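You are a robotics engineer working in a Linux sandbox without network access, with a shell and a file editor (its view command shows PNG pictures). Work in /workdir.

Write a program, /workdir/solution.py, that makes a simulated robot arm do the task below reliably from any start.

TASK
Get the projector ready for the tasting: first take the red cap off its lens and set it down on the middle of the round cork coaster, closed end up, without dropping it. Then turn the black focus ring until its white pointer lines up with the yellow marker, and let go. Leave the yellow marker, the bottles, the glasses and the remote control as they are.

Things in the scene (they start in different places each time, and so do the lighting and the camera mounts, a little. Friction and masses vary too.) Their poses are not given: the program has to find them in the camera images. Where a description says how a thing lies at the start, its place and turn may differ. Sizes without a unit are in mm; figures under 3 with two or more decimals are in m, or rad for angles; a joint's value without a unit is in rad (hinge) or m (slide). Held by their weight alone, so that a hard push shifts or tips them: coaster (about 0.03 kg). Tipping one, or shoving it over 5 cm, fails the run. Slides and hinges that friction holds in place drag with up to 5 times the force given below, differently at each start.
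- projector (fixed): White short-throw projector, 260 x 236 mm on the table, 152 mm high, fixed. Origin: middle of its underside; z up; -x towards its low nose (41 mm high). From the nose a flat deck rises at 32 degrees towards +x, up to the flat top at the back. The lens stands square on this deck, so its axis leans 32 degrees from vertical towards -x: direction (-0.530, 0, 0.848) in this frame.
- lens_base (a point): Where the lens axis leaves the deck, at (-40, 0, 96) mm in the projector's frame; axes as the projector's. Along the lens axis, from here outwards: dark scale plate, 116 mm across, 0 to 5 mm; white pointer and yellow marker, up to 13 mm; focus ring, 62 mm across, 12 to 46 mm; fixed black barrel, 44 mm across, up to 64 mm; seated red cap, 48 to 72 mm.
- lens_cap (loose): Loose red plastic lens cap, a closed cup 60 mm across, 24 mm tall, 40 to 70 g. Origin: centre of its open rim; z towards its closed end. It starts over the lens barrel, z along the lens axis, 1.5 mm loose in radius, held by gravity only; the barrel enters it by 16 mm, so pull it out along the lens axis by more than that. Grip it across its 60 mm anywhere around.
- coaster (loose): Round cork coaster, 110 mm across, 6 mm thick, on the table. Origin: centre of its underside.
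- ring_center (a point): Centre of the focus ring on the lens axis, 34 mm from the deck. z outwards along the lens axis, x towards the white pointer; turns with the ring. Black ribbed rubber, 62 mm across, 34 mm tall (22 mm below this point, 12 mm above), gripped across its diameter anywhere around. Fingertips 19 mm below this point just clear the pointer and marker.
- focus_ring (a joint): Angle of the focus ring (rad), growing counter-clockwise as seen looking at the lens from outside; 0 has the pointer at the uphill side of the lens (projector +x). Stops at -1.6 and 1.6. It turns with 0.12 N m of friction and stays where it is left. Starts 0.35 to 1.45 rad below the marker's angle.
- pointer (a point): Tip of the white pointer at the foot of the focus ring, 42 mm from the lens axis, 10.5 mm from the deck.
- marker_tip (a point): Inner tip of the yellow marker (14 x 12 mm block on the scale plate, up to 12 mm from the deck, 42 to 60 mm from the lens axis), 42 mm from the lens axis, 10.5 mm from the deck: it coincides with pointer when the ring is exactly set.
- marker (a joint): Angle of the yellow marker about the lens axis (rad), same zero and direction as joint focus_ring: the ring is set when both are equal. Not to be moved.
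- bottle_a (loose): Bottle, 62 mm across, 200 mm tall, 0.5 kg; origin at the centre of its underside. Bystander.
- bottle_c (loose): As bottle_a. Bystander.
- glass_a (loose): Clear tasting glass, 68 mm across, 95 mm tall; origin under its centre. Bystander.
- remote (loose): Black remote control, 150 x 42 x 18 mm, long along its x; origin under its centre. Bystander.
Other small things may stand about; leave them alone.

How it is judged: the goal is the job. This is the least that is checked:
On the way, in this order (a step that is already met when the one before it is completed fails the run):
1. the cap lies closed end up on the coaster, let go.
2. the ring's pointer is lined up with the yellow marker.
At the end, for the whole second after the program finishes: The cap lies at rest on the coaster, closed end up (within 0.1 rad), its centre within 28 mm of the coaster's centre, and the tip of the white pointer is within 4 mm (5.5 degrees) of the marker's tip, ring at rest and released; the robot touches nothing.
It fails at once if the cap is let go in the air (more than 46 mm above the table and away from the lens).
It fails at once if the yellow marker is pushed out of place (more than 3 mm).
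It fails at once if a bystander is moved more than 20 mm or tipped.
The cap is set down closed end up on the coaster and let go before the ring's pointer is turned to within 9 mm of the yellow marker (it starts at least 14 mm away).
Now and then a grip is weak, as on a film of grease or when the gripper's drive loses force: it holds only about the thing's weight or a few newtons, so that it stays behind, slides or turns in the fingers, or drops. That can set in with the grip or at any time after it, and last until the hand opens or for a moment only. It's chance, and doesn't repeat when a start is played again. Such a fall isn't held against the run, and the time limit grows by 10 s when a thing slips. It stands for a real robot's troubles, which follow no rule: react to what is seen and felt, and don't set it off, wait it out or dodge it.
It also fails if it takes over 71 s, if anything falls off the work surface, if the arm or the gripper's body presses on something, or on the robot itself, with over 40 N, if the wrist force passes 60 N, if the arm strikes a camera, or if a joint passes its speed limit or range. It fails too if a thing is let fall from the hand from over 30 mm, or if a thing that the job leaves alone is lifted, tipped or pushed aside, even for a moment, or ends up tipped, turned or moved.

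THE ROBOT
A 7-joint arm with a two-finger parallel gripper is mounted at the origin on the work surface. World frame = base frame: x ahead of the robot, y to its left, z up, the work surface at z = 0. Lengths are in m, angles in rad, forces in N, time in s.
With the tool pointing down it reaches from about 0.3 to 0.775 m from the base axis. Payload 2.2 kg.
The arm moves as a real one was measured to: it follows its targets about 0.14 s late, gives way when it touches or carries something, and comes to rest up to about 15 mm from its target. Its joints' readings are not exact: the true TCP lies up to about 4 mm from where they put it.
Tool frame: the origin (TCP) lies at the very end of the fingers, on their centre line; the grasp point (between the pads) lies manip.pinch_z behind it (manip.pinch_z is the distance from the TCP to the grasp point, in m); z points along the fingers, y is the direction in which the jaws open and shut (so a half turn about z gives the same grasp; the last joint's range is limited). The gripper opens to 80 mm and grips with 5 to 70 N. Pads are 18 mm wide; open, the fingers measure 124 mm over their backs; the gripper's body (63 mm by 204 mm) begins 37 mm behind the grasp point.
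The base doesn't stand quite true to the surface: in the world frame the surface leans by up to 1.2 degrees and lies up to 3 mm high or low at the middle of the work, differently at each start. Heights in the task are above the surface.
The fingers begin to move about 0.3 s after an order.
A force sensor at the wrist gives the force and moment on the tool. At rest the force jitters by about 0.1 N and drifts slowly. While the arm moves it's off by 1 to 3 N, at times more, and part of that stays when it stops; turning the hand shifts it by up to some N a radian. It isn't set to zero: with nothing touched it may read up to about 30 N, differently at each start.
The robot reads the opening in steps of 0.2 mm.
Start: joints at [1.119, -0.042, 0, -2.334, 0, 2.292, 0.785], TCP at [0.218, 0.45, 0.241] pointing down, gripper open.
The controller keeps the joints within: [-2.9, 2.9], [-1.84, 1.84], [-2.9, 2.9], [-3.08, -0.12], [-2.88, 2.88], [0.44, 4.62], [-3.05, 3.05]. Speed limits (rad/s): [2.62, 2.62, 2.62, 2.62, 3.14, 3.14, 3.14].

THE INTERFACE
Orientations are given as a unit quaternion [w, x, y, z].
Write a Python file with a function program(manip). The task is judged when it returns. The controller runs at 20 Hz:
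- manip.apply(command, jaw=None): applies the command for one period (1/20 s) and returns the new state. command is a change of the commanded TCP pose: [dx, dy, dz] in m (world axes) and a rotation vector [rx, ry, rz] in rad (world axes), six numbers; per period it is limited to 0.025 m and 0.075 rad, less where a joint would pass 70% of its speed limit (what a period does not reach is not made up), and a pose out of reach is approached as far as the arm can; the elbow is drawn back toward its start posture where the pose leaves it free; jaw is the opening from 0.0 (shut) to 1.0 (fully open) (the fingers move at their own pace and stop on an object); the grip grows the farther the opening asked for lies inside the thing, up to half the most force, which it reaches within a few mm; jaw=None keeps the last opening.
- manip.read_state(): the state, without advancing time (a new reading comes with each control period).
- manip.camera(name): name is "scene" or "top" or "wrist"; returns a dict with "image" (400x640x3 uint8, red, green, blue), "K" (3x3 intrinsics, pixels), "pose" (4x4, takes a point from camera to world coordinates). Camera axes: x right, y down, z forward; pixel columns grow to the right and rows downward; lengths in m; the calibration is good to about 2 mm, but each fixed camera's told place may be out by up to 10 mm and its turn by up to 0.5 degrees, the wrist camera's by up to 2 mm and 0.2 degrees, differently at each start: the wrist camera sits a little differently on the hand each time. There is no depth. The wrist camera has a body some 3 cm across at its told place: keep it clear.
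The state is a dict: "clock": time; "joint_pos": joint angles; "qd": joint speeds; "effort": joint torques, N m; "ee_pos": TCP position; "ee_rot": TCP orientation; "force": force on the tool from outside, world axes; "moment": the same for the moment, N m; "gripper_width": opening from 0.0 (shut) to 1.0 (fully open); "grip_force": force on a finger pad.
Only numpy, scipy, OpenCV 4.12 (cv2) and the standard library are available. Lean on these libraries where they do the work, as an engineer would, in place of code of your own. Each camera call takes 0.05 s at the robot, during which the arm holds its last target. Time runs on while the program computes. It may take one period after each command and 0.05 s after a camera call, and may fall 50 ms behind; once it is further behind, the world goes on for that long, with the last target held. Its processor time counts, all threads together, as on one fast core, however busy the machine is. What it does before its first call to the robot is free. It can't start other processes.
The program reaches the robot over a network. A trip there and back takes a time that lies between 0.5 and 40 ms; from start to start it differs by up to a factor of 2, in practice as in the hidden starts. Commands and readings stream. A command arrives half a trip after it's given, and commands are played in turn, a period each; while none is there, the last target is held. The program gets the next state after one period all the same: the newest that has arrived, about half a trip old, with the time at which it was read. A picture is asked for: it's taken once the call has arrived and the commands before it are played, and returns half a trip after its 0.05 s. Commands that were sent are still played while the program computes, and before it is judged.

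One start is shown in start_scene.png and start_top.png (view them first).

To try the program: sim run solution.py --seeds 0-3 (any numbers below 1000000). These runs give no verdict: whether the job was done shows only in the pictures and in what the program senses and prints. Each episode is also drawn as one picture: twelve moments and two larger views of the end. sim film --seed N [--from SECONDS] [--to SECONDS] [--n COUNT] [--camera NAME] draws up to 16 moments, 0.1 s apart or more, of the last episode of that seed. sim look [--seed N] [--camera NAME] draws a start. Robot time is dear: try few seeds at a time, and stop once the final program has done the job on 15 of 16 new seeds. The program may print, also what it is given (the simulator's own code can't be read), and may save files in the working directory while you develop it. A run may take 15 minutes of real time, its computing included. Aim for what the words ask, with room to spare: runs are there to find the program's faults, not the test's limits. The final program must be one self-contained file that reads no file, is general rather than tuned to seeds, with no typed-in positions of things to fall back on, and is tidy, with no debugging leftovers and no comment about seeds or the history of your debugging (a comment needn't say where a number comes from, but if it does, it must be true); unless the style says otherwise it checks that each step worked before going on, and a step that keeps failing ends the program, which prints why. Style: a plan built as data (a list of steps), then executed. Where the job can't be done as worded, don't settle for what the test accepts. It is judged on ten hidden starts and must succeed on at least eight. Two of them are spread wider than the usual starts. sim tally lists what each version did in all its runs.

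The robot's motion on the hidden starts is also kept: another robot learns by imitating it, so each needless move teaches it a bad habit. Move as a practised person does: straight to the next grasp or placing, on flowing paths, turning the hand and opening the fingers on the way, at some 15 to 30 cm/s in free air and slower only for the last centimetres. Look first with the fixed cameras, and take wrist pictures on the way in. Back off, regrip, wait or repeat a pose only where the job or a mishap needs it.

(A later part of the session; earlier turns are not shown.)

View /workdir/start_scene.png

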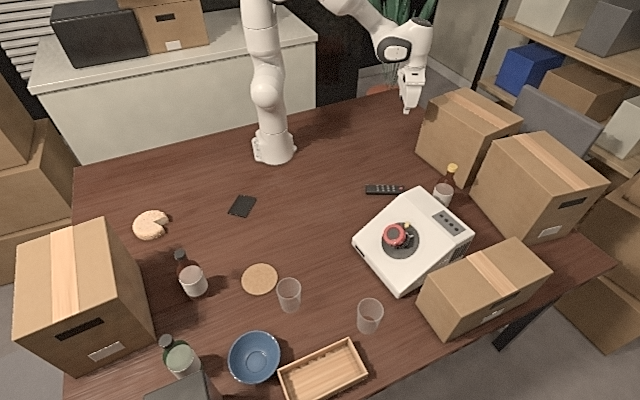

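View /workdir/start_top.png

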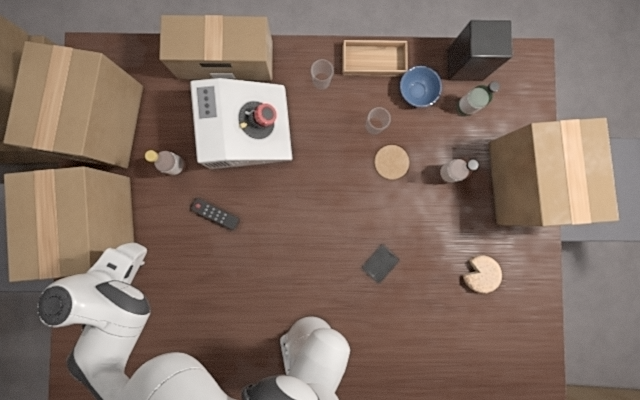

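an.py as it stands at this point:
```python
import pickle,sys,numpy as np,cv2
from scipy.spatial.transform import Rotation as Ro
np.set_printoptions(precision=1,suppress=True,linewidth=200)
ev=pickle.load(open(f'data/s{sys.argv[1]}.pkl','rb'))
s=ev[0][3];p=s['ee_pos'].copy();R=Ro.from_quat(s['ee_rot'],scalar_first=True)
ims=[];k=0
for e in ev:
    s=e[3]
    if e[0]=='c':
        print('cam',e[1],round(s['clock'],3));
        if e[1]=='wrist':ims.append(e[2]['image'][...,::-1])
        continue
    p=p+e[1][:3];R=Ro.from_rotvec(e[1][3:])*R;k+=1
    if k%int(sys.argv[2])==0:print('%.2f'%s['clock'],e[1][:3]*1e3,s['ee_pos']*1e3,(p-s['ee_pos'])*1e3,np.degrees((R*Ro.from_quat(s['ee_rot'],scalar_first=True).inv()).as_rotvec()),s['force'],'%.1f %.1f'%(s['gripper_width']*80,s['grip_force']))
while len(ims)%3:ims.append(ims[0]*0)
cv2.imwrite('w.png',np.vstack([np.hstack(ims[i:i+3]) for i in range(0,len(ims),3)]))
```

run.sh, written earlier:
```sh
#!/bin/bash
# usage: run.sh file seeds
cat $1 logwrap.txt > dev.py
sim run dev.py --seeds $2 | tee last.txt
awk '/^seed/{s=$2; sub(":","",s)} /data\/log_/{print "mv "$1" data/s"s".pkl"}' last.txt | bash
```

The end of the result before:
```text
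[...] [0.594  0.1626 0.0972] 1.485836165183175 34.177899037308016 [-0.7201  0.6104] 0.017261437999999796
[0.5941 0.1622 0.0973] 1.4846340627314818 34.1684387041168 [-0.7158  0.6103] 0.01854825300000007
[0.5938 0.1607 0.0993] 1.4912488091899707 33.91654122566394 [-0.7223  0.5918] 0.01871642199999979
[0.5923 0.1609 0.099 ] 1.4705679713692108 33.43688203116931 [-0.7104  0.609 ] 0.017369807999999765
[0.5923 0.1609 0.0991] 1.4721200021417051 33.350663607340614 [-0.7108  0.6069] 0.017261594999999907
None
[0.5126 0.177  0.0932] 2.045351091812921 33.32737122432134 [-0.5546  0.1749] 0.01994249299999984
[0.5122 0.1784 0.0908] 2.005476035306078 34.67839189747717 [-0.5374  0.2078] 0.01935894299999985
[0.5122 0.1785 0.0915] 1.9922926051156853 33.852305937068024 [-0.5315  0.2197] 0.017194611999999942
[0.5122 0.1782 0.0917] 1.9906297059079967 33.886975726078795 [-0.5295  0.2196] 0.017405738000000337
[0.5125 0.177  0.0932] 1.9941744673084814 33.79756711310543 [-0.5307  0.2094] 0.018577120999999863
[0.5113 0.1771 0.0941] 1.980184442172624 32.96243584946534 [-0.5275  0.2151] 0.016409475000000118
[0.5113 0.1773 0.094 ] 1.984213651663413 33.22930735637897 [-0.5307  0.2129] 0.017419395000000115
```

```bash
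cd /workdir; cp data/s0.pkl data/e0.pkl; cp data/s1.pkl data/e1.pkl; ./run.sh solution.py 0-1; python3 an.py 0 2
```

View /workdir/w.png

```text
seed 0: ran (17.44 s, 0.05 s of it while the program computed)
  peaks (forces smoothed over 0.04 s; joint_speed as a share of its limit): {'wrist_N': 9.9, 'joint_speed': 0.45}
  printed:
    survey [0.60097253 0.16420699 0.096     ] 1.458407346410211 [ 0.42  -0.188  0.006]
    survey the table 0.0
    lens (array([0.5944, 0.1624, 0.0951]), np.float64(1.531), np.float64(35.1), (np.float64(-0.7488450448529927), np.float64(0.5701153775331169)))
    lens (array([0.5943, 0.1626, 0.0967]), np.float64(1.502), np.float64(34.6), (np.float64(-0.7285397460104068), np.float64(0.5945072917995865)))
    grip the cap 4.1583
    room [0.023 0.024 0.027 0.027 0.024 0.024 0.035 0.048 0.053 0.057 0.064 0.06
     0.059 0.054 0.052 0.057 0.06  0.056 0.048 0.035 0.029 0.023 0.024 0.027
     0.027 0.023 0.024]
    coaster [ 0.41426509 -0.19283256  0.0066137 ]
    coaster [ 0.41449384 -0.19296108  0.00616998]
    carry the cap 7.0167
    touch [-0.00086815  0.00014131  0.00239498]
    set the cap down 8.2167
    lens (array([0.5927, 0.1613, 0.1   ]), np.float64(1.502), np.float64(34.6), (np.float64(-0.7267949535567233), np.float64(0.5911912881790071)))
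    lens (array([0.5927, 0.1603, 0.1001]), np.float64(1.502), np.float64(34.5), (np.float64(-0.7279640232555505), np.float64(0.5704325370020444)))
    grip the ring 11.975
    dial (np.float64(-0.7409015274033706), np.float64(0.5604664211684071))
    dial (np.float64(0.49639680707738965), np.float64(0.5584058450643282))
    dial (np.float64(0.555213654851373), np.float64(0.5587726456910213))
    turn the ring 14.6333
    dial (np.float64(0.5528874878402729), np.float64(0.5561768806717682))
    let go of the ring 16.0917
    data/log_7699294900.pkl
seed 1: ran (17.52 s)
  peaks (forces smoothed over 0.04 s; joint_speed as a share of its limit): {'wrist_N': 8.09, 'joint_speed': 0.57}
  printed:
    survey [0.5016477  0.18998364 0.096     ] 1.9784073464102114 [ 0.468 -0.192  0.006]
    survey the table 0.0
    lens (array([0.5128, 0.1772, 0.0928]), np.float64(2.04), np.float64(32.9), (np.float64(-0.5530095463559862), np.float64(0.1891346857501453)))
    lens (array([0.5124, 0.1783, 0.0911]), np.float64(2.006), np.float64(34.4), (np.float64(-0.5378614451109095), np.float64(0.20868076286607062)))
    grip the cap 3.7583
    room [-0.006 -0.004 -0.003 -0.005  0.003  0.007  0.018  0.033  0.04   0.027
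      0.017  0.014  0.005  0.004  0.001  0.002  0.012  0.019  0.015  0.002
      0.005 -0.006 -0.004 -0.003 -0.006  0.004  0.007]
    coaster [ 0.47602673 -0.20630676  0.00414979]
    coaster [ 0.4762277  -0.20655725  0.00442267]
    carry the cap 7.3583
    touch [-0.00012093  0.00090195  0.00367957]
    set the cap down 8.5083
    lens (array([0.5117, 0.1774, 0.0945]), np.float64(2.006), np.float64(34.4), (np.float64(-0.5373828999910178), np.float64(0.20137951551378147)))
    lens (array([0.5121, 0.1765, 0.0946]), np.float64(2.006), np.float64(34.4), (np.float64(-0.5374364550255993), np.float64(0.1882503042114052)))
    grip the ring 12.7667
    dial (np.float64(-0.5443030560117249), np.float64(0.1776133624432689))
    dial (np.float64(0.14756739246282527), np.float64(0.19556481878651122))
    dial (np.float64(0.19540479311342313), np.float64(0.1958408855618901))
    turn the ring 14.725
    dial (np.float64(0.18914499711714758), np.float64(0.19223449056471548))
    let go of the ring 16.175
    data/log_7698096290.pkl
seed 0 drawn, picture: /workdir/pics/film_16_0.png
seed 1 drawn, picture: /workdir/pics/film_16_1.png
2 run
cam top 0.05
0.20 [ 0.6 -0.5  0.3] [218.2 449.6 240.9] [ 1.3 -1.   0.7] [ 0.  0. -0.] [  4.6   9.1 -15.3] 80.0 0.0
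0.30 [ 0.9 -0.8  0.5] [218.3 449.5 240.9] [ 2.9 -2.4  1.6] [ 0. -0.  0.] [  4.5   9.1 -15.2] 80.0 0.0
0.40 [ 3.  -2.6  1.7] [219.2 449.1 240.9] [ 6.5 -5.8  4. ] [ 0.  -0.   0.2] [  4.1   9.3 -15.1] 80.0 0.0
0.50 [ 4.1 -3.8  2.4] [222.3 447.5 240.9] [ 11.  -11.2   8.4] [ 0.1 -0.   0.5] [  3.9   9.5 -15.2] 80.0 0.0
0.60 [ 5.2 -5.2  3. ] [229.4 443.9 241.3] [ 13.8 -17.3  13.8] [ 0.2 -0.1  0.7] [  3.6   9.6 -15.7] 80.0 0.0
0.70 [ 6.7 -6.9  3.4] [240.2 437.3 243.8] [ 15.5 -23.5  17.9] [ 0.6 -0.3  0.8] [  3.5   9.6 -15.8] 80.0 0.0
0.80 [ 8.9 -9.2  3.5] [254.6 427.7 249.5] [ 17.8 -31.1  19.2] [ 1.1 -0.5  1.1] [  3.7  10.2 -16.1] 80.0 0.0
0.90 [  9.2 -10.2   3.3] [272.3 413.7 257.1] [ 18.6 -37.3  18.4] [ 1.6 -0.6  1.4] [  3.7   9.6 -15.7] 80.0 0.0
1.00 [  9.  -10.3   2.7] [292.5 394.6 265.2] [ 16.6 -38.8  16.1] [ 2.2 -0.7  1.7] [  4.7  10.  -15.9] 80.0 0.0
1.10 [  8.9 -10.2   2.2] [312.6 371.6 272.8] [ 14.4 -36.2  13.1] [ 3.  -0.9  1.9] [  4.8   9.4 -15.4] 80.0 0.0
1.20 [  8.9 -10.    1.7] [331.9 347.6 279.6] [ 12.9 -32.3   9.9] [ 3.8 -1.   2.1] [  5.5  10.  -15.3] 80.0 0.0
1.30 [  9.  -10.    1.3] [350.1 324.8 284.8] [ 12.6 -29.4   7.5] [ 4.4 -0.9  2.1] [  3.6   9.  -15.1] 80.0 0.0
1.40 [  9.1 -10.1   0.9] [367.  303.3 288.1] [ 13.9 -28.    6.1] [ 4.6 -1.   2.1] [  4.5  10.3 -15.3] 80.0 0.0
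1.50 [  9.3 -10.1   0.5] [383.6 282.4 290.2] [ 15.7 -27.3   5.2] [ 4.6 -1.1  2.1] [  4.7  10.  -15. ] 80.0 0.0
1.60 [  9.4 -10.1   0.1] [400.6 261.5 291.4] [ 17.4 -26.5   4.5] [ 4.5 -1.3  2.1] [  4.4  10.  -14.6] 80.0 0.0
1.70 [  9.5 -10.   -0.4] [417.2 240.5 291.8] [ 19.7 -25.6   3.4] [ 4.3 -1.4  2.1] [  4.8   9.5 -14.8] 80.0 0.0
1.80 [ 9.8 -9.8 -1. ] [431.7 219.1 291.7] [ 24.7 -23.9   1.8] [ 3.8 -1.5  2. ] [  4.    9.7 -15.3] 80.0 0.0
1.90 [10.3 -9.6 -1.8] [445.2 198.1 292. ] [ 31.5 -22.3  -1.7] [ 2.9 -1.5  1.9] [  4.5   8.8 -14.8] 80.0 0.0
2.00 [10.5 -9.4 -2.9] [461.3 178.  292.1] [ 36.3 -21.1  -7. ] [ 1.8 -0.9  2. ] [  4.2   8.8 -14.2] 80.0 0.0
2.10 [10.6 -8.9 -4.1] [478.5 158.8 289.7] [ 40.1 -19.9 -12.2] [ 0.9 -0.5  2.1] [  3.8   8.9 -13.8] 80.0 0.0
2.20 [10.7 -8.  -5.8] [496.7 140.7 284.9] [ 43.3 -18.4 -18.1] [ 0.3 -0.3  2.1] [  3.1   8.4 -14.3] 80.0 0.0
2.30 [10.4 -6.3 -8.3] [516.4 124.2 277.6] [ 44.5 -15.5 -26.1] [-0.   0.   2.1] [  4.    9.4 -13.7] 80.0 0.0
cam wrist 2.358
2.46 [  7.4  -2.8 -10.9] [545.6 103.6 259.2] [ 32.1  -3.1 -28.7] [1.1 0.2 2.8] [  4.3   8.3 -14.6] 80.0 0.0
2.56 [  5.   1. -12.] [560.   99.3 244.3] [ 29.    1.3 -37.5] [1.7 0.3 3. ] [  4.3   8.5 -13.4] 80.0 0.0
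cam wrist 2.658
2.71 [ 2.5  3.3 -9.9] [577.5  98.7 212.4] [ 17.6   7.7 -26.8] [1.5 0.3 1.7] [  4.6   9.1 -15.7] 80.0 0.0
2.81 [ 0.6  3.9 -5.5] [584.5 101.3 190.9] [ 12.1  12.6 -17.6] [ 1.9 -0.2  1. ] [  5.1   8.2 -15.5] 80.0 0.0
2.91 [ 0.3  3.1 -3.3] [587.6 108.6 173.6] [ 9.7 12.2 -7.9] [ 1.7 -1.   0.1] [  4.8   8.5 -15.7] 80.0 0.0
3.01 [ 0.3  1.9 -2.3] [589.3 116.7 162.2] [ 8.7  8.4 -1.3] [ 1.4 -1.7 -0.5] [  3.7   8.5 -15.4] 80.0 0.0
3.11 [ 0.1  1.1 -2.2] [590.8 123.  156. ] [7.5 4.6 0.5] [ 1.3 -1.7 -0.7] [  4.5   9.7 -15.4] 80.0 0.0
3.21 [-0.1  0.8 -2.8] [592.3 127.3 153.6] [ 5.9  2.1 -2.4] [ 1.2 -1.4 -0.7] [  4.    9.  -14.8] 80.0 0.0
3.31 [-0.5  0.2 -2.2] [593.5 129.5 151.9] [ 3.8  0.2 -5.2] [ 0.9 -1.1 -0.6] [  4.4   9.  -14.6] 80.0 0.0
3.41 [-0.5  0.5 -1.8] [594.2 130.1 149.3] [ 2.1  0.5 -6.6] [ 0.7 -0.9 -0.5] [  3.9   8.9 -14.3] 80.0 0.0
3.51 [-0.5  0.5 -0.7] [594.5 130.3 145.9] [ 0.8  1.4 -5.3] [ 0.5 -0.8 -0.3] [  4.3   9.1 -14.9] 80.0 0.0
3.61 [-0.5  0.2  0.2] [594.7 131.2 142.6] [-0.4  1.1 -2. ] [ 0.2 -0.8 -0. ] [  4.1   9.1 -15.4] 80.0 0.0
3.71 [-0.5 -0.3  0.5] [594.8 132.5 140.8] [-1.6 -0.6  0.7] [-0.2 -0.7  0.2] [  4.1   8.8 -14.9] 80.0 0.0
3.81 [-0.6 -0.5  0.3] [595.2 133.7 140.2] [-3.1 -2.7  2. ] [-0.6 -0.5  0.5] [  4.2   9.  -14.8] 80.0 0.0
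3.91 [-0.7 -0.5  0.4] [595.3 133.7 139.5] [-4.7 -3.8  3.4] [-1.  -0.2  0.6] [  4.4   9.2 -14.8] 77.8 0.0
4.01 [-0.5 -0.   0.6] [595.1 132.7 138.7] [-5.6 -3.   5.4] [-0.9 -0.1  0.2] [  4.1   9.3 -14.6] 69.2 0.0
4.11 [ 0.4 -0.2  0.9] [591.4 133.2 138.3] [-2.1 -3.6  7.4] [-1.1 -0.3 -0.7] [  9.1  11.3 -18.8] 60.1 35.1
4.21 [ 0.7 -0.1 -0.8] [591.6 133.2 138.2] [-1.6 -3.6  6.6] [-0.7 -0.3 -0.4] [  4.2   9.7 -14.8] 60.1 35.0
4.31 [-0.1 -0.6  0.9] [591.6 133.1 138.2] [-1.6 -4.7  8.2] [-0.9 -0.3 -0.5] [  3.6  10.  -14. ] 60.1 35.0
4.41 [-0.2 -2.3  3.4] [591.6 133.1 138.2] [-1.9 -7.7 12.6] [-1.1 -0.4 -0.6] [  4.2  11.5 -15.8] 60.1 35.0
4.51 [-0.3 -3.3  5. ] [592.  131.3 139.1] [ -2.7 -12.   20.8] [-0.9 -0.3 -0.8] [  4.1  10.2 -15.6] 60.5 6.7
4.61 [-0.6 -4.   6.3] [592.7 127.2 144.1] [ -4.4 -15.5  27.9] [-0.6 -0.1 -0.9] [  0.5  11.9 -16.2] 59.6 35.0
4.71 [-1.3 -6.4  7.3] [592.4 121.6 152.7] [ -6.1 -21.6  33.5] [-0.5 -0.  -1.1] [  0.8  11.7 -15.9] 59.6 35.0
4.81 [-3.3 -9.6  7.6] [594.5 109.8 166. ] [-13.6 -27.4  35.2] [-0.7  0.6 -1.4] [  4.4   9.3 -16.1] 59.6 35.0
4.91 [ -5.6 -11.6   6. ] [594.9  91.9 182.2] [-24.3 -32.1  32.1] [-1.5  1.3 -1.9] [  5.7   9.7 -15.1] 59.6 35.0
5.01 [ -6.7 -11.9   3.8] [590.2  68.4 197.7] [-32.4 -32.3  25.3] [-2.3  1.8 -2.7] [  5.9   8.9 -14.9] 59.6 35.0
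5.11 [ -7.2 -11.8   1.9] [580.3  41.9 209.9] [-36.7 -29.5  17.8] [-3.   2.  -3.3] [  3.9   8.8 -15.8] 59.6 35.0
5.21 [ -7.4 -11.6   0.4] [566.2  16.1 217.9] [-37.3 -26.9  11.3] [-3.6  2.  -3.8] [  5.1   7.7 -15.4] 59.6 35.0
5.31 [ -7.4 -11.6  -0.9] [549.1  -7.6 222. ] [-35.  -26.5   6.2] [-4.3  1.5 -4.4] [  4.8   8.1 -15.8] 59.6 35.0
5.41 [ -7.4 -11.5  -2.1] [532.4 -30.7 222.5] [-33.  -26.4   2.1] [-4.7  1.1 -4.8] [  3.8   9.9 -16.2] 59.6 35.0
5.51 [ -7.4 -11.3  -3.2] [516.3 -53.4 219.8] [-31.6 -26.4  -1. ] [-4.8  0.9 -4.9] [  4.    8.3 -14.5] 59.6 35.0
5.61 [ -7.3 -11.   -4.4] [500.3 -75.7 214.5] [-30.3 -26.2  -3.9] [-4.7  0.7 -4.8] [  4.6   9.6 -14.9] 59.6 35.0
5.71 [ -7.  -10.5  -5.7] [484.6 -97.6 206.8] [-28.7 -25.6  -7. ] [-4.5  0.6 -4.6] [  5.    8.1 -14.5] 59.6 35.0
5.81 [-6.6 -9.8 -7.3] [ 469.1 -118.8  196.9] [-26.8 -24.2 -11. ] [-4.1  0.4 -4.2] [  5.2   8.8 -14.7] 59.6 35.0
5.91 [-5.9 -8.6 -9.2] [ 454.1 -138.8  184.7] [-24.  -22.1 -16.2] [-3.7  0.3 -3.6] [  5.2   8.4 -15.2] 59.6 35.0
6.01 [ -4.5  -6.8 -11.5] [ 439.  -156.   171.8] [-18.7 -19.5 -25.1] [-3.2  0.4 -3. ] [  4.8   9.4 -14.7] 59.6 35.0
cam wrist 6.117
6.17 [ -3.   -4.5 -13.6] [ 419.5 -175.1  146.6] [ -5.7 -10.4 -26.3] [-2.   0.5 -1.5] [  3.4   8.2 -15.6] 59.6 35.0
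6.27 [ -0.2  -1.3 -12. ] [ 413.3 -181.2  130.2] [ -0.9  -8.4 -34.9] [-1.7  0.5 -0.9] [  3.5   8.5 -15.3] 59.6 35.0
cam wrist 6.317
6.42 [ 0.5 -0.6 -9.6] [ 408.8 -187.2  102.9] [  4.4  -3.9 -28.5] [-0.5  0.1 -0.5] [  3.9   8.9 -16.3] 59.6 35.0
6.52 [ 1.  -0.6 -7.7] [ 407.3 -188.    85. ] [  7.8  -4.2 -26.9] [ 0.2 -0.3 -0.4] [  3.6   8.3 -16.4] 59.6 35.0
6.62 [ 1.2 -1.  -5.9] [ 407.2 -187.3   67.9] [ 10.4  -6.8 -22.5] [ 0.5 -0.6  0. ] [  4.4   9.6 -16.3] 59.6 35.0
6.72 [ 0.9 -1.1 -4.2] [ 408.9 -187.6   53.2] [ 10.8  -8.6 -16.9] [ 0.5 -0.8  0.1] [  5.1   9.1 -15.9] 59.6 35.0
6.82 [ 0.3 -0.5 -2.9] [ 411.3 -189.9   41.5] [  9.3  -7.7 -11.6] [ 0.5 -1.   0.1] [  5.    9.  -16.5] 59.6 35.0
6.92 [-0.1  0.3 -2. ] [ 413.3 -192.7   32.9] [ 7.2 -4.6 -7.4] [ 0.4 -1.1  0.1] [  4.4   9.1 -15.9] 59.6 35.0
7.02 [-0.2  0.7 -0.9] [ 414.5 -194.5   26.9] [ 5.7 -1.5 -3.8] [ 0.4 -1.1  0.1] [  4.8   8.8 -16.2] 59.6 35.0
7.12 [-0.2  0.5 -1.1] [ 414.8 -194.6   23.3] [ 4.9 -0.4 -2.3] [ 0.3 -1.1  0.1] [  4.7   9.2 -16. ] 59.6 35.0
7.22 [-0.1 -0.  -1.4] [ 415.1 -193.5   21.3] [ 4.4 -1.3 -3. ] [ 0.3 -1.   0.1] [  4.6   9.4 -16. ] 59.6 35.0
7.32 [-0.3 -0.3 -1.8] [ 415.5 -192.4   20.1] [ 3.6 -2.8 -5.2] [ 0.2 -0.8 -0. ] [  5.    9.3 -15.8] 59.6 35.0
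7.42 [-0.2 -0.3 -2. ] [ 415.4 -192.1   18.3] [ 3.2 -3.7 -7.3] [ 0.1 -0.7 -0. ] [  4.7   9.3 -15.7] 59.6 35.0
7.52 [ 0.1 -0.1 -1.7] [ 414.5 -192.2   15.4] [ 4.1 -3.9 -8.1] [ 0.1 -0.6  0.1] [  4.9   9.2 -15.8] 59.6 35.0
7.62 [ 0.3 -0.  -1.4] [ 413.7 -192.5   11.9] [ 5.5 -3.7 -7.6] [ 0.1 -0.7  0.2] [  4.7   9.2 -16. ] 59.6 35.0
7.72 [ 0.3  0.  -1.1] [ 413.6 -192.8    8.6] [ 6.2 -3.4 -6.6] [ 0.  -0.7  0.4] [ 2.9  9.5 -9.9] 59.6 35.0
7.82 [0. 0. 0.] [ 414.9 -193.3    8.7] [ 4.  -2.8 -2.8] [ 0.1 -0.6  0.2] [  3.9   9.8 -11.9] 59.6 35.0
7.92 [0. 0. 0.] [ 415.5 -193.4    8.9] [ 3.4 -2.7 -3. ] [ 0.1 -0.5  0.2] [  4.1   9.5 -13.2] 59.6 35.0
8.02 [0. 0. 0.] [ 415.5 -193.4    8.9] [ 3.4 -2.7 -3. ] [ 0.  -0.5  0.3] [  4.2   9.3 -13.4] 59.6 35.0
8.12 [0. 0. 0.] [ 415.5 -193.4    8.8] [ 3.4 -2.7 -2.9] [-0.  -0.4  0.3] [  4.7   9.2 -15.2] 61.9 0.0
8.22 [0. 0. 0.] [ 415.4 -193.3    8.7] [ 3.5 -2.9 -2.8] [-0.1 -0.4  0.3] [  4.8   9.2 -15.1] 70.5 0.0
8.32 [-0.  -0.1  0.9] [ 415.5 -193.2    8.7] [ 2.9 -2.9 -0.6] [-0.1 -0.4  0.3] [  4.8   9.2 -15.2] 78.4 0.0
8.42 [-0.  -0.   1.3] [ 415.4 -193.3    8.6] [ 2.9 -2.9  1.8] [-0.2 -0.4  0.3] [  4.8   9.2 -15.2] 79.8 0.0
8.52 [-0.   0.   4.8] [ 415.6 -193.5    8.8] [ 2.7 -2.6  9.9] [-0.2 -0.4  0.4] [  4.5   9.3 -15.3] 80.0 0.0
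8.62 [-0.3  0.1  7.1] [ 417.1 -194.     9.9] [ 0.8 -1.9 21.7] [-0.1 -0.2  0.2] [  4.7   8.6 -16.1] 80.0 0.0
8.72 [-0.5  0.1  9.1] [ 419.3 -194.2   15. ] [-2.3 -1.6 33.8] [-0.   0.1 -0.2] [  4.7   9.  -15.7] 80.0 0.0
8.82 [-0.5 -0.  11.2] [ 422.  -194.4   26.3] [-6.1 -1.4 43.8] [-0.2  0.1 -0.6] [  4.7   9.6 -17.1] 80.0 0.0
8.92 [-0.1  0.6 14. ] [ 425.2 -196.    44.8] [-9.8  0.8 51.9] [-0.3  0.1 -0.7] [  4.4   9.2 -15.8] 80.0 0.0
cam wrist 8.967
9.07 [ 1.9  4.4 12.9] [ 429.  -197.8   80.6] [-10.7   9.6  43.2] [ 0.1  0.3 -0.7] [  4.2   8.  -15.1] 80.0 0.0
9.17 [ 4.3  7.1 11.4] [ 430.  -194.9  104.6] [-4.3 19.5 42.9] [ 0.8  0.2 -0.8] [  5.1   8.  -15.6] 80.0 0.0
9.27 [5.8 9.1 9.5] [ 431.5 -186.7  128.7] [ 5.2 28.7 38.8] [ 2.   0.  -1.1] [  4.9   8.  -15.2] 80.0 0.0
9.37 [ 6.8 10.1  7.6] [ 436.3 -171.6  151.6] [13.7 33.3 32.1] [ 3.3 -0.1 -1.4] [  4.    8.5 -14.7] 80.0 0.0
9.47 [ 7.2 10.6  6. ] [ 445.6 -150.7  171.8] [18.7 33.4 24.6] [ 4.1  0.2 -1.6] [  4.4   8.3 -14.2] 80.0 0.0
9.57 [ 7.4 10.9  4.6] [ 457.8 -127.8  187.9] [21.4 32.1 18.4] [ 4.6  0.5 -1.7] [  5.1   8.7 -14.3] 80.0 0.0
9.67 [ 7.5 11.3  3.5] [ 470.8 -104.8  200.1] [23.3 31.5 13.6] [ 5.   0.7 -1.8] [  5.4   8.5 -14.1] 80.0 0.0
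9.77 [ 7.7 11.6  2.2] [483.3 -82.  210.9] [26.1 31.7  7.9] [ 5.2  0.9 -1.8] [  4.7   9.5 -14.6] 80.0 0.0
9.87 [ 7.7 11.9  0.9] [496.2 -59.3 219.2] [28.5 32.6  2. ] [ 5.3  1.2 -1.7] [  4.3   8.8 -14.5] 80.0 0.0
9.97 [ 7.5 12.1 -0.3] [510.1 -36.5 223.9] [29.7 33.9 -2.7] [ 5.3  1.4 -1.6] [  3.3   9.5 -15.1] 80.0 0.0
10.07 [ 7.1 12.3 -1.7] [524.7 -13.2 224.8] [29.6 35.1 -6.3] [ 5.1  1.4 -1.5] [  4.9   9.6 -15.2] 80.0 0.0
10.17 [ 6.5 12.3 -3.2] [539.3  10.4 222.3] [28.4 36.  -9.4] [ 4.7  1.4 -1.4] [  4.5   9.8 -14.6] 80.0 0.0
10.27 [ 5.7 12.  -5.1] [552.5  34.8 216.9] [ 27.1  35.7 -13.2] [ 4.   1.1 -1.4] [  4.1   8.6 -14.8] 80.0 0.0
cam wrist 10.375
10.43 [ 4.3 10.8 -7.1] [569.4  70.4 202.9] [ 19.6  22.7 -12.7] [ 2.2  0.4 -1.6] [  5.5   9.8 -14.6] 80.0 0.0
10.53 [ 2.1  7.3 -7.1] [577.1  86.1 192.5] [ 16.8  22.9 -16.3] [ 1.8  0.1 -1.7] [  5.3   8.7 -13.9] 80.0 0.0
10.62 [ 0.7  5.1 -6.7] [583.  100.  180.3] [ 12.9  20.2 -17.9] [ 1.2 -0.1 -1.5] [  5.9   8.5 -14.3] 80.0 0.0
cam wrist 10.675
10.78 [ 0.3  3.2 -4.3] [587.  115.9 161.4] [ 9.8 11.8 -9.4] [ 0.9 -0.6 -1.1] [  4.4   8.7 -14.7] 80.0 0.0
10.88 [ 0.4  2.9 -3.7] [588.5 122.6 151.8] [ 9.1 10.9 -7.4] [ 0.9 -1.1 -0.7] [  4.8   8.7 -15. ] 80.0 0.0
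10.97 [ 0.2  2.5 -3.2] [589.6 128.1 144.4] [ 8.6 10.6 -6.5] [ 0.9 -1.4 -0.2] [  5.1   8.7 -14.8] 80.0 0.0
11.07 [ 0.2  2.  -2.9] [590.4 133.  138.5] [ 8.2 10.  -6.4] [ 0.8 -1.4  0. ] [  4.9   9.  -15.2] 80.0 0.0
11.18 [ 0.1  1.1 -1.7] [590.8 137.3 133.3] [ 8.   8.6 -5.5] [ 0.8 -1.3  0. ] [  4.3   9.2 -14.9] 80.0 0.0
11.28 [ 0.1  0.5 -0.8] [591.  140.6 128.7] [ 7.9  6.4 -2.8] [ 0.8 -1.2 -0.1] [  4.5   9.1 -14.6] 80.0 0.0
11.38 [ 0.   0.4 -0.4] [591.4 142.5 125.5] [ 7.7  5.3 -0.6] [ 0.8 -1.2 -0.2] [  4.8   8.8 -14.9] 80.0 0.0
11.47 [-0.1  0.1  0.1] [591.9 143.4 123.8] [7.  4.5 1.4] [ 0.8 -1.2 -0.2] [  5.    8.9 -15.3] 80.0 0.0
11.57 [-0.2  0.   0. ] [592.3 143.9 123.6] [6.3 4.1 1.7] [ 0.9 -1.2 -0.3] [  5.    9.  -14.8] 80.0 0.0
11.68 [-0.2 -0.  -0.2] [592.5 144.4 123.8] [5.7 3.6 1.3] [ 0.9 -1.1 -0.3] [  4.8   8.7 -14.5] 80.0 0.0
11.78 [-0.2 -0.2 -0.2] [592.5 144.8 123.9] [5.2 2.9 0.8] [ 0.9 -1.  -0.3] [  4.9   8.9 -14.5] 73.9 0.0
11.88 [-0.2 -0.2 -0.2] [592.6 145.2 123.9] [4.8 2.2 0.4] [ 1.  -1.  -0.3] [  4.6   8.8 -14.3] 64.4 0.5
11.97 [0. 0. 0.] [591.6 146.1 124.3] [5.7 1.2 0.1] [ 0.8 -1.1 -0.5] [  1.7   7.7 -12.8] 61.2 34.9
cam wrist 12.033
12.13 [0. 0. 0.] [591.7 146.1 124.3] [5.7 1.2 0.1] [ 0.8 -1.5  0. ] [  1.7   8.2 -13.7] 61.2 34.9
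12.23 [0. 0. 0.] [591.7 146.1 124.3] [5.7 1.2 0.1] [ 0.7 -2.5  1.6] [  1.7   8.2 -13.8] 61.2 34.9
12.33 [0. 0. 0.] [591.7 146.1 124.3] [5.7 1.2 0.1] [ 0.5 -3.6  3.3] [  1.9   8.6 -13.7] 61.2 34.9
12.43 [0. 0. 0.] [591.7 146.1 124.3] [5.6 1.2 0.1] [ 0.3 -4.5  4.6] [  0.9   8.3 -13.7] 61.2 35.0
12.53 [0. 0. 0.] [591.8 146.1 124.3] [5.6 1.2 0.1] [ 0.1 -5.1  5.6] [  0.7   8.8 -13.5] 61.2 35.0
12.63 [0. 0. 0.] [591.8 146.1 124.3] [5.5 1.2 0.1] [-0.1 -5.6  6.6] [  0.6   8.1 -13.6] 61.2 34.9
12.73 [0. 0. 0.] [591.9 146.1 124.2] [5.5 1.2 0.1] [-0.4 -6.1  7.4] [  1.4   7.3 -13.8] 61.2 34.9
12.83 [0. 0. 0.] [591.8 146.1 124.2] [5.5 1.2 0.1] [-0.7 -6.4  8. ] [  3.5   8.1 -13.9] 61.2 34.7
12.93 [0. 0. 0.] [591.8 146.1 124.2] [5.5 1.2 0.2] [-0.7 -6.6  8.4] [  5.8   7.6 -14.3] 61.2 34.7
13.03 [0. 0. 0.] [591.8 146.1 124.2] [5.6 1.2 0.2] [-0.7 -6.7  8.5] [  7.9   8.1 -14.8] 61.2 34.6
13.13 [0. 0. 0.] [591.8 146.1 124.1] [5.5 1.2 0.2] [-0.6 -6.6  8.4] [  7.2   8.1 -14.6] 61.2 34.6
13.23 [0. 0. 0.] [591.9 146.1 124.1] [5.5 1.3 0.3] [-0.6 -6.5  8.1] [  8.    8.2 -14.9] 61.2 34.6
13.33 [0. 0. 0.] [591.9 146.  124. ] [5.5 1.3 0.3] [-0.5 -6.2  7.6] [  8.2   8.3 -14.7] 61.2 34.6
13.43 [0. 0. 0.] [591.9 146.  124. ] [5.4 1.3 0.4] [-0.3 -5.8  6.9] [  7.6   8.5 -13.8] 61.2 34.7
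13.53 [0. 0. 0.] [592.  146.  123.9] [5.4 1.3 0.4] [-0.2 -5.3  6. ] [  7.6   9.3 -15.3] 61.2 34.7
13.63 [0. 0. 0.] [592.  146.  123.9] [5.4 1.3 0.5] [-0.1 -4.6  5. ] [  7.6   8.5 -14.7] 61.2 34.7
13.73 [0. 0. 0.] [592.  146.  123.9] [5.3 1.3 0.5] [ 0.  -3.8  3.9] [  7.7   8.7 -14.5] 61.2 34.8
13.83 [0. 0. 0.] [592.1 146.  123.9] [5.3 1.3 0.5] [ 0.1 -2.9  2.5] [  7.5   8.4 -14.5] 61.2 34.8
13.93 [0. 0. 0.] [592.1 146.1 123.8] [5.2 1.2 0.6] [ 0.2 -2.2  1.5] [  6.    7.8 -12.8] 61.2 34.8
14.03 [0. 0. 0.] [592.1 146.  123.8] [5.2 1.3 0.6] [ 0.2 -1.9  1.1] [  6.1   8.2 -13.1] 61.2 34.8
cam wrist 14.133
14.18 [0. 0. 0.] [592.1 146.1 123.8] [5.2 1.3 0.6] [ 0.2 -2.   1.3] [  6.2   8.1 -13. ] 61.2 34.8
14.28 [0. 0. 0.] [592.1 146.1 123.8] [5.2 1.3 0.6] [ 0.2 -2.8  2.4] [  7.7   8.7 -14.1] 61.2 34.9
14.38 [0. 0. 0.] [592.1 146.1 123.8] [5.2 1.3 0.6] [ 0.2 -2.7  2.5] [  7.4   8.6 -14.3] 61.2 34.9
14.48 [0. 0. 0.] [592.2 146.1 123.7] [5.2 1.2 0.6] [ 0.2 -2.1  1.6] [  6.5   8.7 -13.8] 61.2 34.9
14.58 [0. 0. 0.] [592.2 146.1 123.8] [5.2 1.2 0.6] [ 0.2 -1.8  1.2] [  6.7   8.5 -14. ] 61.2 34.9
cam wrist 14.692
14.74 [0. 0. 0.] [592.2 146.1 123.7] [5.2 1.2 0.6] [ 0.2 -1.7  1. ] [  6.6   8.4 -14.1] 61.2 34.9
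14.84 [0. 0. 0.] [592.2 146.1 123.7] [5.2 1.2 0.6] [ 0.2 -1.7  1. ] [  6.6   8.3 -14. ] 61.2 34.9
14.94 [0. 0. 0.] [592.2 146.1 123.7] [5.2 1.2 0.6] [ 0.2 -1.7  1. ] [  6.6   8.3 -13.9] 61.2 34.9
15.04 [0. 0. 0.] [592.5 146.4 123.8] [4.8 0.9 0.6] [ 0.2 -1.4  0.7] [  3.5   8.8 -14.9] 63.3 0.0
15.14 [0. 0. 0.] [592.6 146.3 123.8] [4.7 1.  0.6] [ 0.2 -1.1  0.3] [  3.2   8.8 -14.8] 71.9 0.0
15.24 [-0.  -1.6  2.3] [592.7 146.3 123.8] [ 5.1 -0.9  4. ] [ 0.2 -0.9  0.1] [  3.5   8.5 -14.9] 78.9 0.0
15.34 [-0.2 -3.   4.1] [593.5 146.1 124.5] [ 3.9 -6.  10.8] [ 0.2 -0.8  0. ] [  3.1   8.8 -15.2] 79.8 0.0
15.44 [-0.6 -4.2  5.9] [596.  144.3 126.3] [  0.4 -12.1  19.9] [ 0.2 -0.4  0.2] [  3.8   9.1 -15.2] 80.0 0.0
15.54 [-0.9 -4.8  7.1] [598.  139.4 131.3] [ -3.3 -16.7  28.8] [ 0.1 -0.2  0.5] [  3.4   9.  -15.8] 80.0 0.0
15.64 [-1.3 -4.   6.3] [598.9 131.2 141.4] [ -6.6 -16.9  31.8] [-0.2 -0.2  0.6] [  4.5   8.5 -15.6] 80.0 0.0
15.74 [-1.4 -2.4  4.2] [599.2 121.4 155.6] [ -9.6 -12.7  27.2] [-0.7 -0.1  0.7] [  4.6   8.5 -14.6] 80.0 0.0
15.84 [-1.4 -1.2  1.6] [599.1 113.1 170.1] [-12.4  -7.3  17.2] [-1.1  0.3  0.8] [  4.    8.5 -14.4] 80.0 0.0
15.94 [-1.3 -0.9  0.1] [598.3 108.3 180.7] [-14.3  -4.4   7.3] [-1.3  0.7  0.6] [  3.9   8.4 -14.2] 80.0 0.0
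16.04 [-0.8 -0.8 -0.5] [595.7 106.4 185.2] [-13.5  -4.4   2.3] [-1.3  1.   0.4] [  3.9   8.3 -14.1] 80.0 0.0
cam wrist 16.142
```

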